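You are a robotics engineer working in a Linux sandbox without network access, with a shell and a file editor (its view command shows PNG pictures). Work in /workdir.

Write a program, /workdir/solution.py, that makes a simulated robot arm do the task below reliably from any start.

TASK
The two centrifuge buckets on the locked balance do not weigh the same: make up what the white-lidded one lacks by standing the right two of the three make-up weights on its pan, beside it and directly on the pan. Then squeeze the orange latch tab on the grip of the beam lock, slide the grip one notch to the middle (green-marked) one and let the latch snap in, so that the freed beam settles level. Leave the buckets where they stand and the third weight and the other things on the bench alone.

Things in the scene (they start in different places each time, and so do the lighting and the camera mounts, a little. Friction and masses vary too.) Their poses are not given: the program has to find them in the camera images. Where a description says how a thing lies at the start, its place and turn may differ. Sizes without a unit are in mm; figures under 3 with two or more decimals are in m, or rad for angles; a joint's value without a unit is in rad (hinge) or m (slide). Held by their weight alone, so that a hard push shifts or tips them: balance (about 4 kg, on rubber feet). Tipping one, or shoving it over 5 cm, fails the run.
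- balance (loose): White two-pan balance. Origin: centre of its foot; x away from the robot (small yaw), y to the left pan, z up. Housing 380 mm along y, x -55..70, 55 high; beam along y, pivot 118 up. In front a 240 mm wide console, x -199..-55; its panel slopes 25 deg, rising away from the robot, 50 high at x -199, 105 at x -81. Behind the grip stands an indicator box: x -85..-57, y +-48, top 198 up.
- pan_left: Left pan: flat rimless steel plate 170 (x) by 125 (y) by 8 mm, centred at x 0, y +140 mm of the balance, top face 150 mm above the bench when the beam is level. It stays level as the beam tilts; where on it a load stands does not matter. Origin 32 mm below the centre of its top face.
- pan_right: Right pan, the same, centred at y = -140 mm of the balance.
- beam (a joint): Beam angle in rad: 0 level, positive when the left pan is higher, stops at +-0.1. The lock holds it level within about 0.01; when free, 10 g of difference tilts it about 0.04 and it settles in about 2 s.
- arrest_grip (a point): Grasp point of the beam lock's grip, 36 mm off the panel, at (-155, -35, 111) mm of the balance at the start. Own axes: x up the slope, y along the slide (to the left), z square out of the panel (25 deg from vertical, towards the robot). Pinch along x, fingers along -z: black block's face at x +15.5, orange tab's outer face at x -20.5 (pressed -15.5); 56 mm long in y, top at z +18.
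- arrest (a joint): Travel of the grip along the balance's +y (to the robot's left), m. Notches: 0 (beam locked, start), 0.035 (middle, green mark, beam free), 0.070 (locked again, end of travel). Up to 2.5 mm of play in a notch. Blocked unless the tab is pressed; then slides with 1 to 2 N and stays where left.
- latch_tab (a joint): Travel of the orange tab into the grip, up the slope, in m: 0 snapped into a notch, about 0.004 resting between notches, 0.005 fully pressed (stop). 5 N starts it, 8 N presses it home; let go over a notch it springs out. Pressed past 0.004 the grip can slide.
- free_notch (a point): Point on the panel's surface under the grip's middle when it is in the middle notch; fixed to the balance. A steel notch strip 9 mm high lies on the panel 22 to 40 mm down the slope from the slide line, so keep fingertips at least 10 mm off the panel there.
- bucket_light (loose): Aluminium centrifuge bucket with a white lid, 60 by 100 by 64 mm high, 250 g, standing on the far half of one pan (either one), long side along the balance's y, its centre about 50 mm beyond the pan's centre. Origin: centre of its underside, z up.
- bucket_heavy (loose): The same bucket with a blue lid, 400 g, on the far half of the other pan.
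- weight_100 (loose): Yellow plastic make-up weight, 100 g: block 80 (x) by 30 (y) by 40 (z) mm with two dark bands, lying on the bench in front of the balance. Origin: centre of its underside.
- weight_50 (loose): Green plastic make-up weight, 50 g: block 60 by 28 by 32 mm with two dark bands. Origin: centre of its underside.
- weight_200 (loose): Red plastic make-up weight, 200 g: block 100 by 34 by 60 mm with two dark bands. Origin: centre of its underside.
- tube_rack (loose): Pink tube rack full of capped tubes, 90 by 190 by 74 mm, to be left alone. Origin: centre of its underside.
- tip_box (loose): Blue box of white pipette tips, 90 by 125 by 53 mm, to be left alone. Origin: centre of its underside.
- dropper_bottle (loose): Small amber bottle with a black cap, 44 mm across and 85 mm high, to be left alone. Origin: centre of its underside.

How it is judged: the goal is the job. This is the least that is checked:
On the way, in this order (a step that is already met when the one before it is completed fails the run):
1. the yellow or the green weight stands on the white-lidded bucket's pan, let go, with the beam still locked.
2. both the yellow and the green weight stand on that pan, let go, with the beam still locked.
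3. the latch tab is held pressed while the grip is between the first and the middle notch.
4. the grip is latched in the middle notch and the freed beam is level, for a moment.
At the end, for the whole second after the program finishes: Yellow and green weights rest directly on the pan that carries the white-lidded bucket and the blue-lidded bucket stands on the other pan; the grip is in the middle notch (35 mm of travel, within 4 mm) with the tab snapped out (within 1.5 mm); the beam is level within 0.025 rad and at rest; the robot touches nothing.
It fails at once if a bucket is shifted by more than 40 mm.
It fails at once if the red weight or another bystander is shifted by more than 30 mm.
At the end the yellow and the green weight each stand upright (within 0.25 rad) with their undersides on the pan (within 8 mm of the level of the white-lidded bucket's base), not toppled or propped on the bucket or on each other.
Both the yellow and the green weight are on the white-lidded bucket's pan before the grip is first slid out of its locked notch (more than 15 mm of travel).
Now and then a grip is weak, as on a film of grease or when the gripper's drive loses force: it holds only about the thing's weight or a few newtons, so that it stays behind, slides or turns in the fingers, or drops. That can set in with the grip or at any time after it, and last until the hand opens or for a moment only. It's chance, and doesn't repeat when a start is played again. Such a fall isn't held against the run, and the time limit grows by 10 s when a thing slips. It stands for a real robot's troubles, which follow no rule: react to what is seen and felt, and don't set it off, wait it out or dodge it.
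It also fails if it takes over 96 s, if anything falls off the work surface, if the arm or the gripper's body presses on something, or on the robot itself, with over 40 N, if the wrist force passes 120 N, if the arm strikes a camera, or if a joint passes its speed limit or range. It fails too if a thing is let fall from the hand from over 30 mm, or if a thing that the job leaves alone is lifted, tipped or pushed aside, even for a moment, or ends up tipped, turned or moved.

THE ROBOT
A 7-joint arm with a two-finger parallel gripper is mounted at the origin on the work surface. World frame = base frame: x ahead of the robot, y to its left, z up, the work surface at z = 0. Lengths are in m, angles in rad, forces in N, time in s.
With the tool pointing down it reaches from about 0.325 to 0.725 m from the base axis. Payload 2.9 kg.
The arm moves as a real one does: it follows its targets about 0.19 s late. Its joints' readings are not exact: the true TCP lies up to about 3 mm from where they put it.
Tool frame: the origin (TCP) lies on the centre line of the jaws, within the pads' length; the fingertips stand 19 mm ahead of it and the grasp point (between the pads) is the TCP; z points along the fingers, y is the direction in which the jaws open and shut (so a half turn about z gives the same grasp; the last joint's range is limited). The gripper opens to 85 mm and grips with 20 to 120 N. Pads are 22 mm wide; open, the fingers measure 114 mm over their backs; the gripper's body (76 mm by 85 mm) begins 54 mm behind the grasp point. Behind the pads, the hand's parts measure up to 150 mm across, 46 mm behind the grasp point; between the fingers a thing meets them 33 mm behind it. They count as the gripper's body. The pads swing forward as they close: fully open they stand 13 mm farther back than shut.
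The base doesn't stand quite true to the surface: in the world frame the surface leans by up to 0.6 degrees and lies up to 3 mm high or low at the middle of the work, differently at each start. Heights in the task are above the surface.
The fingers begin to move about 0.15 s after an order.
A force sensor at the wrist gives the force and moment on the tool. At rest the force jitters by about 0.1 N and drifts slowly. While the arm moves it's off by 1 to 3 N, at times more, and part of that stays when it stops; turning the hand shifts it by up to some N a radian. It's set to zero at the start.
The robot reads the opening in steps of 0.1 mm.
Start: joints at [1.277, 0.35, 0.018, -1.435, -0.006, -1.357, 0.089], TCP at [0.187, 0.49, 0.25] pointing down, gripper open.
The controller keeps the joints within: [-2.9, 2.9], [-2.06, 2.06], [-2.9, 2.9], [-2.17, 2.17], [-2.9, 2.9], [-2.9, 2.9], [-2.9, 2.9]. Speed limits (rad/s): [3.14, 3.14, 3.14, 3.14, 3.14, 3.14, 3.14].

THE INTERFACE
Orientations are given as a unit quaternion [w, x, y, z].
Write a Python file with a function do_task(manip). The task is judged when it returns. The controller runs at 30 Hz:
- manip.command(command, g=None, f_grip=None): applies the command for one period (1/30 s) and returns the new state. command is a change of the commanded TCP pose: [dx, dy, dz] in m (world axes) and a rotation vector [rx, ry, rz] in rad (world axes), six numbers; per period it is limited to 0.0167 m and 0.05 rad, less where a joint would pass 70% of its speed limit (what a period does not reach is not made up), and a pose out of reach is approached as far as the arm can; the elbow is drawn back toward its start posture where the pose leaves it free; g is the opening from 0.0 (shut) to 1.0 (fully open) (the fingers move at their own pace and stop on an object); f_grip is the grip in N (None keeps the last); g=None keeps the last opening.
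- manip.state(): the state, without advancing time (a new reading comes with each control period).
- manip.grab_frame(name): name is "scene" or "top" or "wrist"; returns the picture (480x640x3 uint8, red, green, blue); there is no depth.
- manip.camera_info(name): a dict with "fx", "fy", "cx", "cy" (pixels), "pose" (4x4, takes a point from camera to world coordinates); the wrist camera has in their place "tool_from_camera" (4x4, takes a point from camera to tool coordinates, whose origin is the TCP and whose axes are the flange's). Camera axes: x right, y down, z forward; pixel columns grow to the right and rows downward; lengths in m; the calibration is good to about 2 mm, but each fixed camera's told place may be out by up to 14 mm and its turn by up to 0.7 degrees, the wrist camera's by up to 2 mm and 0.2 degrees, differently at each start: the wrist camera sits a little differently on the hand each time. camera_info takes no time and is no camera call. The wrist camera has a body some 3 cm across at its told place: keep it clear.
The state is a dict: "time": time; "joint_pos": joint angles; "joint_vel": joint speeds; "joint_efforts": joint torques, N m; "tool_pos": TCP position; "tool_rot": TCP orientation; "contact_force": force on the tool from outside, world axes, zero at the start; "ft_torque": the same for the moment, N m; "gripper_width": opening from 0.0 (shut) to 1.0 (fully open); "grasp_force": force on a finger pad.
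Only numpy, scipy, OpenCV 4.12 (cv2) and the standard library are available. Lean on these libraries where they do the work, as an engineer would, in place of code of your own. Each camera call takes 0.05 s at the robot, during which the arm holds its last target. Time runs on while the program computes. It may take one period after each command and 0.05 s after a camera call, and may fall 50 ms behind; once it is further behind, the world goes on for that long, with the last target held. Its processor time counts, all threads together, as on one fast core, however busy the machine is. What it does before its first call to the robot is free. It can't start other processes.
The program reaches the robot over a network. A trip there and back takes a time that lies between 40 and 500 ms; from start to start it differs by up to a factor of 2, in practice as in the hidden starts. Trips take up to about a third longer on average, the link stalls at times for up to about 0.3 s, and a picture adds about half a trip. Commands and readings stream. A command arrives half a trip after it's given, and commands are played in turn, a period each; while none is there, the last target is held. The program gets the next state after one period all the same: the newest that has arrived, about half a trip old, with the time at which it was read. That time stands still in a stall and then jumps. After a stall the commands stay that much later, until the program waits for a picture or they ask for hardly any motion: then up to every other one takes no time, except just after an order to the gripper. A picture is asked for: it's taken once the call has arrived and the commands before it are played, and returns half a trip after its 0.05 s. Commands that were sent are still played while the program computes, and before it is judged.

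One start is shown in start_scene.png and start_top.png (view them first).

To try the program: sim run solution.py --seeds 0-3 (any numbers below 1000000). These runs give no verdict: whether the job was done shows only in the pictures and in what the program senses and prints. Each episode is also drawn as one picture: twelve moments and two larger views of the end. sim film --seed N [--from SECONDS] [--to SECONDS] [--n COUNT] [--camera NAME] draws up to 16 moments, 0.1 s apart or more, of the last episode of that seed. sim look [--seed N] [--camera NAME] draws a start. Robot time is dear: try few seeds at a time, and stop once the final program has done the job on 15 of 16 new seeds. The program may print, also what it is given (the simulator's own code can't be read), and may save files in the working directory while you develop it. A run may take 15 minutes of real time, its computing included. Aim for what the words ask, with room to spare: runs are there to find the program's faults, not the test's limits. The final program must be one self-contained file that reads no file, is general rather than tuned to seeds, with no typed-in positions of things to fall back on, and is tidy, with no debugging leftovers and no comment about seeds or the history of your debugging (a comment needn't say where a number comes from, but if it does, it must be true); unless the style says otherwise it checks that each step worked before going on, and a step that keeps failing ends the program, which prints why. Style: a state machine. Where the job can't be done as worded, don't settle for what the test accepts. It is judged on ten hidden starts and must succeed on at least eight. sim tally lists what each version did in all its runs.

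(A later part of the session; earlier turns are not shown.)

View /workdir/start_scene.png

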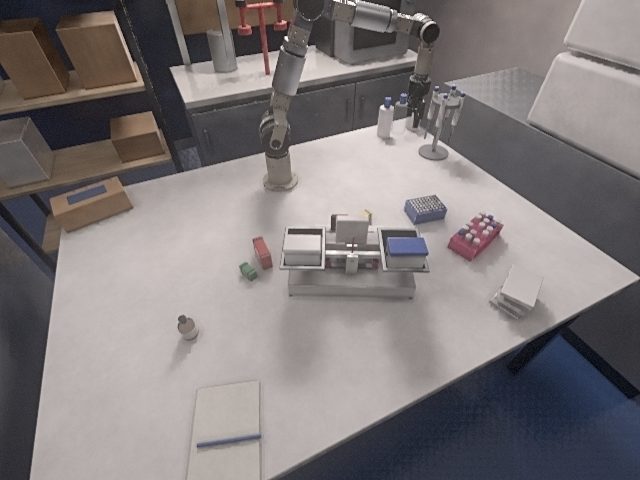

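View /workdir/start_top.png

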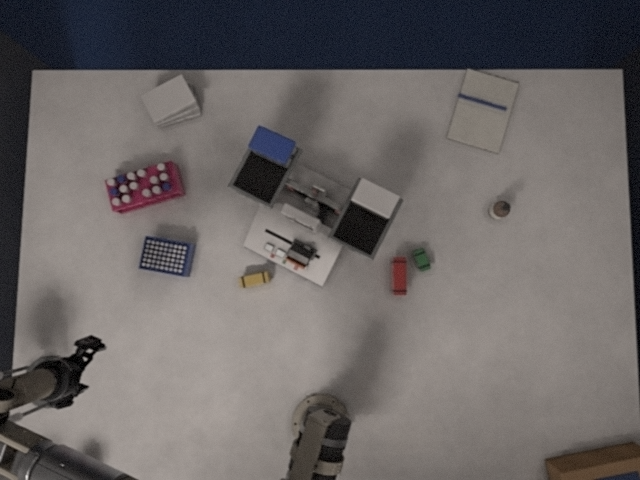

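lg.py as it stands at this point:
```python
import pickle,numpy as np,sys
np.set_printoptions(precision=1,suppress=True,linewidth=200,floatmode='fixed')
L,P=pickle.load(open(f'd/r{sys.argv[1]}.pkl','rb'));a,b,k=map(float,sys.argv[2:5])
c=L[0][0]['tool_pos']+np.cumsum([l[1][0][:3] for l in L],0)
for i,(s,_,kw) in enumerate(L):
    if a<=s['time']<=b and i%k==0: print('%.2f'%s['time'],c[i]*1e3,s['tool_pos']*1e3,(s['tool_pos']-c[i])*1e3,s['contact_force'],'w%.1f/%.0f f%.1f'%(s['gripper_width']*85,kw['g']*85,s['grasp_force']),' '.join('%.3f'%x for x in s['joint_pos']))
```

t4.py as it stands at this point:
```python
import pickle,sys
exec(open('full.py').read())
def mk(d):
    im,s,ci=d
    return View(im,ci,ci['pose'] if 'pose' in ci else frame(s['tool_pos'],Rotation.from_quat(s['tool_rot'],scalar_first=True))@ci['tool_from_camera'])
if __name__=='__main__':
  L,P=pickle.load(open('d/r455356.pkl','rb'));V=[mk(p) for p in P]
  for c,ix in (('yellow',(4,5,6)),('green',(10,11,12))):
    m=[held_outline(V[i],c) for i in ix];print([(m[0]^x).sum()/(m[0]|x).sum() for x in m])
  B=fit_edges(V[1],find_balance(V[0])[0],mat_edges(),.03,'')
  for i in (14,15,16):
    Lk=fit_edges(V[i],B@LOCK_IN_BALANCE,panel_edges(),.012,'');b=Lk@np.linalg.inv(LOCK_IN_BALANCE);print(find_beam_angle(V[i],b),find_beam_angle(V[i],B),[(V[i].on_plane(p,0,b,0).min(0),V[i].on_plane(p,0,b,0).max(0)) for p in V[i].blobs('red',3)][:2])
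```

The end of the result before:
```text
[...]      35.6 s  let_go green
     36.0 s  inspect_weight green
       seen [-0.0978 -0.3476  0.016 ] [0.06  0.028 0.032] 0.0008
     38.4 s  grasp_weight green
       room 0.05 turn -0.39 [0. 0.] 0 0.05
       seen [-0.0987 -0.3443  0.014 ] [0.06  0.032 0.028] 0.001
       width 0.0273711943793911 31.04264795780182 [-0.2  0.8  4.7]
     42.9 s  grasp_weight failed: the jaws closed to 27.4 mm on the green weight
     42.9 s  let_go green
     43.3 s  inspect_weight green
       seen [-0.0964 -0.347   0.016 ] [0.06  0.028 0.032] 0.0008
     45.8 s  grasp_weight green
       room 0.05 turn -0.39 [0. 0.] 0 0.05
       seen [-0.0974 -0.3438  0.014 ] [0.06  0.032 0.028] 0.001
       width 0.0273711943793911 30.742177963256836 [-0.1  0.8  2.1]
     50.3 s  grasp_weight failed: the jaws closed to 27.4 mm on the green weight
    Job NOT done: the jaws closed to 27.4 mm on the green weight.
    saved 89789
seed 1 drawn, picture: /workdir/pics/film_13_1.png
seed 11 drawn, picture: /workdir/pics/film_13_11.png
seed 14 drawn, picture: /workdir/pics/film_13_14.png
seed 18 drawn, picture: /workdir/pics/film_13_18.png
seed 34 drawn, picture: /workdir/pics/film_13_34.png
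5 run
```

```bash
cd /workdir; python3 lg.py 78963 51 54 2 | cut -c1-105; echo;  python3 lg.py 78963 66.7 69.8 3 | cut -c1-105; echo; python3 lg.py 76742 57.3 59.3 2 | cut -c1-105; cat > t6.py <<'E'
from t4 import *
O=[]
for tag,t,c in [(54784,24.6,'yellow'),(54784,43.7,'green'),(89789,26.3,'green'),(76742,24.3,'yellow'),(76742,39.7,'green'),(36872,35.1,'green')]:
    L,P=pickle.load(open(f'd/r{tag}.pkl','rb'));p=min(P,key=lambda p:abs(p[1]['time']-t));v=mk(p);b=v.blobs(c,17)[0]
    im=p[0][...,::-1].copy();m=im.copy();m[b[:,1],b[:,0]]=(255,0,255);x,y=b.mean(0).astype(int);y=min(y,380)
    O.append(cv2.resize(np.vstack([a[y-100:y+100,x-50:x+50] for a in (im,m)]),None,fx=3,fy=3,interpolation=cv2.INTER_NEAREST))
cv2.imwrite('m.png',np.hstack(O))
E
python3 t6.py
```

View /workdir/m.png

```text
51.03 [427.4   0.0 108.8] [430.0  -0.7 109.2] [ 2.5 -0.7  0.5] [0.6 0.9 0.3] w42.4/0 f0.0 -0.278 0.317 -0
51.10 [427.4   0.0 108.8] [430.5  -0.6 109.8] [ 3.1 -0.7  1.0] [1.7 2.3 6.4] w32.5/0 f9.4 -0.279 0.317 -0
51.17 [427.4   0.0 108.8] [431.4  -0.7 110.4] [ 3.9 -0.7  1.6] [ 3.1 -1.1 11.3] w29.9/0 f32.9 -0.280 0.31
51.23 [427.4   0.0 108.8] [431.4  -0.7 110.4] [ 3.9 -0.7  1.6] [ 3.6 -1.1 10.9] w29.9/0 f33.2 -0.280 0.31
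51.30 [427.4   0.0 108.8] [431.4  -0.7 110.4] [ 3.9 -0.8  1.6] [ 3.4 -1.0 10.7] w29.9/0 f33.2 -0.280 0.31
51.37 [427.6   1.9 108.7] [431.4  -0.7 110.4] [ 3.8 -2.6  1.6] [ 3.5 -0.9 10.7] w29.9/0 f33.2 -0.280 0.31
51.43 [427.7   3.8 108.7] [431.4  -0.7 110.4] [ 3.7 -4.5  1.6] [ 3.7 -0.8 10.6] w29.9/0 f33.2 -0.280 0.31
51.50 [427.9   5.6 108.7] [431.4  -0.7 110.4] [ 3.5 -6.3  1.7] [ 3.6 -0.8 10.8] w29.9/0 f33.2 -0.280 0.31
51.57 [428.0   7.5 108.7] [431.4  -0.7 110.4] [ 3.4 -8.2  1.7] [ 2.8 -1.4 11.5] w29.9/0 f33.2 -0.280 0.31
51.59 [428.1   9.4 108.7] [431.4  -0.7 110.4] [  3.2 -10.1   1.7] [ 2.8 -1.3 11.5] w29.9/0 f33.1 -0.280 0
51.59 [428.3  11.2 108.7] [431.4  -0.7 110.4] [  3.1 -11.9   1.7] [ 2.8 -1.3 11.5] w29.9/0 f33.1 -0.280 0
51.77 [428.4  13.1 108.7] [431.7   2.4 110.3] [  3.3 -10.6   1.6] [-0.0 -1.4 17.4] w29.9/0 f33.3 -0.276 0
51.83 [428.6  14.9 108.7] [431.8   3.5 110.3] [  3.2 -11.4   1.6] [-0.0 -1.4 17.8] w29.9/0 f33.4 -0.274 0
51.90 [428.7  16.8 108.7] [431.9   4.3 110.3] [  3.2 -12.5   1.6] [-0.2 -1.6 18.4] w29.9/0 f33.4 -0.273 0
51.97 [428.8  18.7 108.7] [432.0   5.4 110.3] [  3.1 -13.2   1.6] [-0.4 -1.8 18.5] w29.9/0 f33.5 -0.270 0
52.02 [429.0  20.5 108.7] [432.1   6.8 110.3] [  3.1 -13.7   1.6] [-0.4 -1.7 18.6] w29.9/0 f33.5 -0.268 0
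52.10 [429.1  22.4 108.7] [432.3   8.7 110.3] [  3.1 -13.7   1.6] [-0.4 -2.0 18.3] w29.9/0 f33.4 -0.264 0
52.17 [429.3  24.2 108.6] [432.4  10.5 110.3] [  3.2 -13.8   1.6] [-0.3 -1.5 17.9] w29.9/0 f33.3 -0.260 0
52.23 [429.4  26.1 108.6] [432.6  12.7 110.3] [  3.2 -13.4   1.7] [-0.3 -0.5 16.8] w29.9/0 f32.9 -0.256 0
52.30 [429.5  27.9 108.6] [432.8  15.0 110.3] [  3.3 -13.0   1.7] [-0.1 -0.4 16.9] w29.9/0 f32.9 -0.252 0
52.37 [429.7  29.6 108.6] [433.0  17.1 110.3] [  3.3 -12.5   1.7] [ 0.0 -0.6 16.7] w29.9/0 f32.8 -0.248 0
52.43 [429.8  31.1 108.6] [433.2  19.1 110.3] [  3.4 -12.0   1.7] [-0.5 -0.5 16.4] w29.9/0 f32.8 -0.244 0
52.50 [429.9  32.3 108.6] [433.3  20.9 110.3] [  3.5 -11.4   1.7] [-0.5 -0.2 16.5] w29.9/0 f32.8 -0.240 0
52.57 [430.0  33.4 108.6] [433.5  22.8 110.3] [  3.6 -10.6   1.7] [-0.3 -0.3 16.6] w29.9/0 f32.8 -0.236 0
52.63 [430.0  34.4 108.6] [433.7  24.6 110.3] [ 3.7 -9.7  1.7] [-0.1 -0.2 16.5] w29.9/0 f32.9 -0.232 0.30
52.70 [430.1  35.1 108.6] [433.8  26.4 110.3] [ 3.7 -8.7  1.7] [ 0.1 -0.5 16.3] w29.9/0 f32.8 -0.228 0.29
52.77 [430.1  35.7 108.6] [434.0  28.2 110.3] [ 3.9 -7.5  1.7] [ 0.0 -0.4 16.5] w29.9/0 f32.8 -0.225 0.29
52.83 [430.2  36.1 108.6] [434.1  29.8 110.3] [ 4.0 -6.3  1.7] [ 0.0 -0.3 16.2] w29.9/0 f32.7 -0.221 0.29
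52.90 [430.2  36.5 108.6] [434.3  31.4 110.3] [ 4.1 -5.1  1.7] [ 0.3 -0.4 15.6] w29.9/0 f32.6 -0.218 0.29
52.97 [430.2  36.9 108.6] [434.4  32.8 110.3] [ 4.2 -4.1  1.8] [ 0.4 -0.3 15.8] w29.9/0 f32.5 -0.215 0.29
53.02 [430.2  36.2 108.6] [434.5  33.9 110.3] [ 4.3 -2.2  1.7] [ 0.3  0.1 15.7] w29.9/0 f32.5 -0.212 0.29
53.10 [430.0  34.6 108.6] [434.6  35.0 110.3] [4.6 0.4 1.7] [ 0.8 -0.5 15.8] w29.9/0 f32.3 -0.210 0.294 -
53.17 [429.9  33.1 108.6] [434.7  35.7 110.3] [4.7 2.7 1.7] [ 0.6 -0.3 15.6] w29.9/0 f32.3 -0.208 0.294 -
53.23 [429.9  33.1 108.6] [434.7  36.2 110.3] [4.8 3.1 1.7] [ 0.5 -0.3 15.8] w29.9/0 f32.3 -0.207 0.294 -
53.30 [429.9  33.1 108.6] [434.7  36.5 110.3] [4.8 3.5 1.7] [ 1.2 -0.3 15.5] w29.9/0 f32.2 -0.206 0.294 -
53.37 [429.9  33.1 108.6] [434.8  36.6 110.3] [4.8 3.5 1.7] [ 1.0 -0.2 15.4] w29.9/0 f32.2 -0.206 0.294 -
53.43 [429.9  33.1 108.6] [434.7  36.6 110.3] [4.8 3.5 1.7] [ 1.0 -0.0 15.3] w29.9/0 f32.2 -0.206 0.294 -
53.50 [429.9  33.1 108.6] [434.8  36.6 110.3] [4.8 3.5 1.7] [ 1.2 -0.2 15.2] w29.9/0 f32.2 -0.206 0.294 -
53.57 [429.9  33.1 108.6] [434.7  36.6 110.3] [4.8 3.5 1.7] [ 1.2 -0.2 15.3] w29.9/56 f32.2 -0.206 0.294 
53.63 [429.9  33.1 108.6] [434.7  36.6 110.3] [4.8 3.5 1.7] [ 1.1 -0.2 15.3] w29.9/56 f32.2 -0.206 0.294 
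53.70 [429.9  33.1 108.6] [434.7  36.6 110.3] [4.8 3.5 1.7] [ 2.0 -0.1 14.5] w29.9/56 f32.3 -0.207 0.294 
53.77 [429.9  33.1 108.6] [434.5  36.6 110.1] [4.5 3.6 1.5] [2.0 0.8 8.4] w31.4/56 f7.7 -0.206 0.294 -0.1
53.83 [429.9  33.1 108.6] [433.2  34.1 108.3] [ 3.2  1.0 -0.3] [ 1.1 -0.1 -0.2] w40.7/56 f0.0 -0.208 0.29
53.90 [429.9  33.1 108.6] [433.2  31.8 108.2] [ 3.3 -1.3 -0.4] [-0.4  1.3 -0.4] w50.5/56 f0.0 -0.214 0.29
53.97 [429.9  33.1 108.6] [433.0  30.9 108.1] [ 3.1 -2.1 -0.5] [-0.8  0.6 -0.3] w55.9/56 f0.0 -0.215 0.29

66.71 [429.8  36.5 108.4] [434.0  35.4 109.9] [ 4.2 -1.1  1.5] [ 4.2 -0.4  3.3] w32.5/0 f2.7 -0.180 0.295
66.81 [429.8  36.5 108.4] [434.7  35.9 110.4] [ 4.9 -0.6  2.0] [ 5.5 -0.1  8.7] w30.0/0 f32.9 -0.180 0.29
66.91 [429.8  36.5 108.4] [434.6  35.9 110.4] [ 4.9 -0.6  2.0] [5.9 0.2 7.9] w30.0/0 f32.9 -0.180 0.295 -
67.01 [429.7  35.9 108.4] [434.7  35.9 110.4] [ 4.9 -0.0  2.0] [5.6 0.0 8.0] w30.0/0 f32.9 -0.180 0.294 -
67.11 [429.7  35.3 108.4] [434.7  35.9 110.4] [5.0 0.6 2.0] [ 5.5 -0.0  7.9] w30.0/0 f32.9 -0.180 0.295 -
67.21 [429.6  34.7 108.4] [434.7  35.9 110.4] [5.0 1.2 2.0] [5.8 0.1 8.1] w30.0/0 f32.9 -0.180 0.295 -0.1
67.31 [429.6  34.1 108.4] [434.7  35.9 110.4] [5.1 1.8 2.0] [5.7 0.4 8.0] w30.0/0 f32.9 -0.180 0.294 -0.1
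67.41 [429.5  33.5 108.4] [434.7  35.9 110.4] [5.1 2.4 2.0] [5.7 0.2 7.9] w30.0/0 f32.9 -0.180 0.294 -0.1
67.50 [429.5  32.9 108.4] [434.7  35.9 110.3] [5.2 3.0 1.9] [ 5.0 -0.1  9.5] w30.0/0 f33.0 -0.180 0.295 -
67.61 [429.5  32.3 108.4] [434.6  35.9 110.3] [5.2 3.6 1.9] [6.9 0.3 9.7] w30.0/0 f33.3 -0.181 0.295 -0.1
67.71 [429.4  31.7 108.4] [434.6  35.9 110.3] [5.2 4.2 1.9] [8.0 0.7 9.6] w30.0/0 f33.5 -0.181 0.295 -0.1
67.81 [429.4  31.1 108.4] [434.6  35.9 110.3] [5.2 4.8 1.9] [7.3 0.5 9.0] w30.0/0 f33.1 -0.182 0.296 -0.1
67.91 [429.3  30.5 108.4] [434.6  35.9 110.3] [5.3 5.4 1.9] [7.3 0.5 8.8] w30.0/0 f32.9 -0.182 0.296 -0.1
68.01 [429.3  29.9 108.4] [434.6  35.9 110.4] [5.4 5.9 1.9] [7.0 0.5 8.4] w30.0/0 f32.7 -0.183 0.297 -0.1
68.11 [429.2  29.3 108.4] [434.6  35.9 110.4] [5.4 6.5 1.9] [7.1 0.7 8.3] w30.0/0 f32.5 -0.183 0.298 -0.1
68.21 [429.2  28.7 108.4] [434.6  35.9 110.4] [5.4 7.1 1.9] [7.4 1.0 7.9] w30.0/0 f32.3 -0.183 0.298 -0.1
68.31 [429.1  28.1 108.4] [434.6  35.6 110.4] [5.5 7.5 2.0] [7.3 1.2 7.5] w30.0/0 f32.2 -0.184 0.299 -0.1
68.41 [429.1  27.5 108.4] [434.6  35.2 110.4] [5.5 7.6 2.0] [7.1 1.3 7.1] w30.0/0 f32.3 -0.185 0.299 -0.1
68.51 [429.0  26.9 108.4] [434.5  34.7 110.4] [5.5 7.8 2.0] [6.7 1.6 7.1] w30.0/0 f32.3 -0.186 0.300 -0.1
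68.61 [429.0  26.6 108.4] [434.5  34.0 110.4] [5.4 7.5 1.9] [6.9 1.4 7.4] w30.0/0 f32.2 -0.187 0.300 -0.1
68.71 [429.4  31.8 108.4] [434.4  33.5 110.4] [5.0 1.6 2.0] [7.2 1.4 7.2] w30.0/0 f32.2 -0.189 0.300 -0.1
68.81 [429.7  35.4 108.4] [434.4  33.1 110.4] [ 4.7 -2.3  2.0] [6.6 0.6 7.7] w30.0/0 f32.2 -0.189 0.301 -
68.91 [429.7  35.4 108.4] [434.4  33.1 110.4] [ 4.7 -2.3  2.0] [5.6 0.5 9.0] w30.0/0 f32.2 -0.189 0.301 -
69.01 [429.7  35.4 108.4] [434.5  33.5 110.3] [ 4.8 -1.9  1.9] [ 2.7 -0.4 13.4] w30.0/0 f31.9 -0.187 0.30
69.11 [429.7  35.4 108.4] [434.5  34.0 110.3] [ 4.9 -1.4  1.9] [ 0.9 -0.5 15.2] w30.0/0 f31.6 -0.186 0.30
69.20 [429.7  35.4 108.4] [434.6  34.5 110.3] [ 4.9 -0.8  1.9] [ 0.6 -0.3 16.0] w30.0/0 f31.5 -0.185 0.30
69.31 [429.7  35.4 108.4] [434.6  34.8 110.3] [ 4.9 -0.6  1.9] [ 0.5 -0.4 16.8] w30.0/0 f31.7 -0.184 0.30
69.41 [429.7  35.4 108.4] [434.6  34.9 110.3] [ 4.9 -0.5  1.9] [ 0.5 -0.4 16.9] w30.0/56 f31.8 -0.184 0.3
69.51 [429.7  35.4 108.4] [434.6  34.9 110.3] [ 5.0 -0.5  1.9] [ 0.4 -0.4 17.0] w30.0/56 f31.8 -0.184 0.3
69.61 [429.7  35.4 108.4] [433.0  33.9 107.6] [ 3.3 -1.5 -0.8] [ 6.1 -1.7 -2.4] w35.8/56 f0.7 -0.182 0.30
69.71 [429.7  35.4 108.4] [432.0  35.1 107.0] [ 2.3 -0.3 -1.4] [0.3 1.0 0.1] w50.5/56 f0.0 -0.180 0.301 -

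57.37 [402.3  95.3 111.6] [409.1  89.5 113.4] [ 6.8 -5.8  1.8] [ 1.0  0.2 14.8] w30.1/0 f30.7 -0.023 0.27
57.42 [402.2  96.5 111.6] [409.0  91.0 113.4] [ 6.8 -5.5  1.8] [ 0.7  0.1 14.9] w30.1/0 f30.7 -0.019 0.27
57.50 [402.1  97.6 111.6] [408.9  92.9 113.4] [ 6.8 -4.7  1.8] [ 0.6 -0.0 15.0] w30.1/0 f30.7 -0.015 0.27
57.57 [402.1  98.5 111.6] [408.8  94.4 113.4] [ 6.8 -4.1  1.8] [ 1.1  0.1 14.6] w30.1/0 f30.8 -0.011 0.27
57.62 [402.0  99.3 111.5] [408.8  95.6 113.4] [ 6.8 -3.7  1.8] [ 1.0  0.2 14.8] w30.1/0 f30.8 -0.008 0.27
57.70 [402.0 100.0 111.5] [408.7  96.9 113.4] [ 6.7 -3.1  1.8] [ 1.2  0.1 14.7] w30.1/0 f30.8 -0.004 0.27
57.77 [401.9 100.6 111.5] [408.6  98.0 113.4] [ 6.7 -2.6  1.8] [ 1.4  0.2 14.6] w30.1/0 f30.9 -0.002 0.27
57.83 [401.9 101.0 111.5] [408.6  98.9 113.4] [ 6.7 -2.2  1.8] [ 1.4  0.1 14.7] w30.1/0 f30.9 0.001 0.272
57.90 [401.9 101.5 111.5] [408.5  99.6 113.4] [ 6.7 -1.8  1.8] [ 1.3  0.4 14.6] w30.1/0 f30.9 0.003 0.272
57.97 [401.8 101.9 111.5] [408.5 100.3 113.4] [ 6.7 -1.6  1.8] [ 1.3  0.3 14.8] w30.1/0 f30.9 0.005 0.271
58.02 [401.8 102.3 111.5] [408.5 100.8 113.4] [ 6.7 -1.5  1.8] [ 1.1  0.1 14.7] w30.1/0 f30.9 0.006 0.271
58.10 [401.8 102.7 111.5] [408.5 101.3 113.4] [ 6.7 -1.3  1.8] [ 1.2 -0.2 14.7] w30.1/0 f30.9 0.007 0.270
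58.17 [401.8 103.1 111.5] [408.4 101.7 113.4] [ 6.7 -1.3  1.8] [ 1.3 -0.0 14.5] w30.1/0 f31.0 0.008 0.270
58.23 [401.7 103.4 111.5] [408.4 102.2 113.4] [ 6.7 -1.3  1.8] [ 1.2  0.1 14.4] w30.1/0 f31.0 0.010 0.270
58.30 [401.7 103.6 111.5] [408.4 102.6 113.4] [ 6.7 -1.1  1.8] [ 1.5  0.1 14.4] w30.1/0 f31.0 0.011 0.270
58.37 [401.7 103.9 111.5] [408.4 103.0 113.4] [ 6.7 -0.9  1.8] [ 1.4  0.2 14.7] w30.1/0 f31.0 0.012 0.269
58.42 [401.7 104.1 111.5] [408.3 103.3 113.4] [ 6.7 -0.8  1.9] [ 1.5  0.1 14.4] w30.1/0 f31.0 0.013 0.269
58.50 [401.7 104.2 111.5] [408.3 103.6 113.4] [ 6.6 -0.6  1.8] [ 1.4  0.1 14.3] w30.1/0 f31.0 0.014 0.269
58.57 [401.7 104.2 111.5] [408.3 103.9 113.4] [ 6.7 -0.3  1.9] [ 1.6 -0.0 14.4] w30.1/0 f31.0 0.014 0.269
58.62 [401.7 104.2 111.5] [408.3 104.1 113.4] [ 6.6 -0.1  1.8] [ 1.5  0.1 14.3] w30.1/0 f31.0 0.015 0.269
58.69 [401.7 104.2 111.5] [408.3 104.2 113.4] [6.6 0.0 1.9] [ 1.6 -0.0 14.4] w30.1/0 f31.0 0.015 0.269 -0
58.77 [401.7 104.2 111.5] [408.3 104.3 113.4] [6.6 0.1 1.8] [ 1.8  0.1 14.2] w30.1/0 f31.0 0.015 0.269 -0
58.83 [401.7 104.2 111.5] [408.3 104.4 113.4] [6.6 0.1 1.9] [ 1.7 -0.1 14.3] w30.1/56 f31.0 0.016 0.269 -
58.90 [401.7 104.2 111.5] [408.3 104.4 113.4] [6.6 0.2 1.8] [ 1.7 -0.0 14.2] w30.1/56 f31.0 0.016 0.269 -
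58.97 [401.7 104.2 111.5] [408.3 104.4 113.4] [6.6 0.2 1.8] [ 1.7  0.1 14.3] w30.1/56 f31.0 0.016 0.269 -
59.03 [401.7 104.2 111.5] [408.0 104.4 113.1] [6.3 0.2 1.6] [0.4 0.6 8.3] w31.5/56 f8.6 0.016 0.269 -0.22
59.09 [401.7 104.2 111.5] [405.7 103.4 110.6] [ 4.0 -0.8 -0.9] [ 1.7 -2.2 -3.4] w39.7/56 f0.0 0.018 0.269
59.16 [401.7 104.2 111.5] [405.1 103.7 110.3] [ 3.5 -0.5 -1.2] [-1.7  0.7  0.2] w49.5/56 f0.0 0.018 0.269
59.23 [401.7 104.2 111.5] [405.0 103.7 110.2] [ 3.3 -0.5 -1.4] [-2.1  0.6  0.0] w55.9/56 f0.0 0.018 0.269
59.29 [401.6 104.2 111.6] [404.9 103.7 110.1] [ 3.3 -0.4 -1.5] [-2.1  0.9 -0.2] w56.0/56 f0.0 0.018 0.269
```

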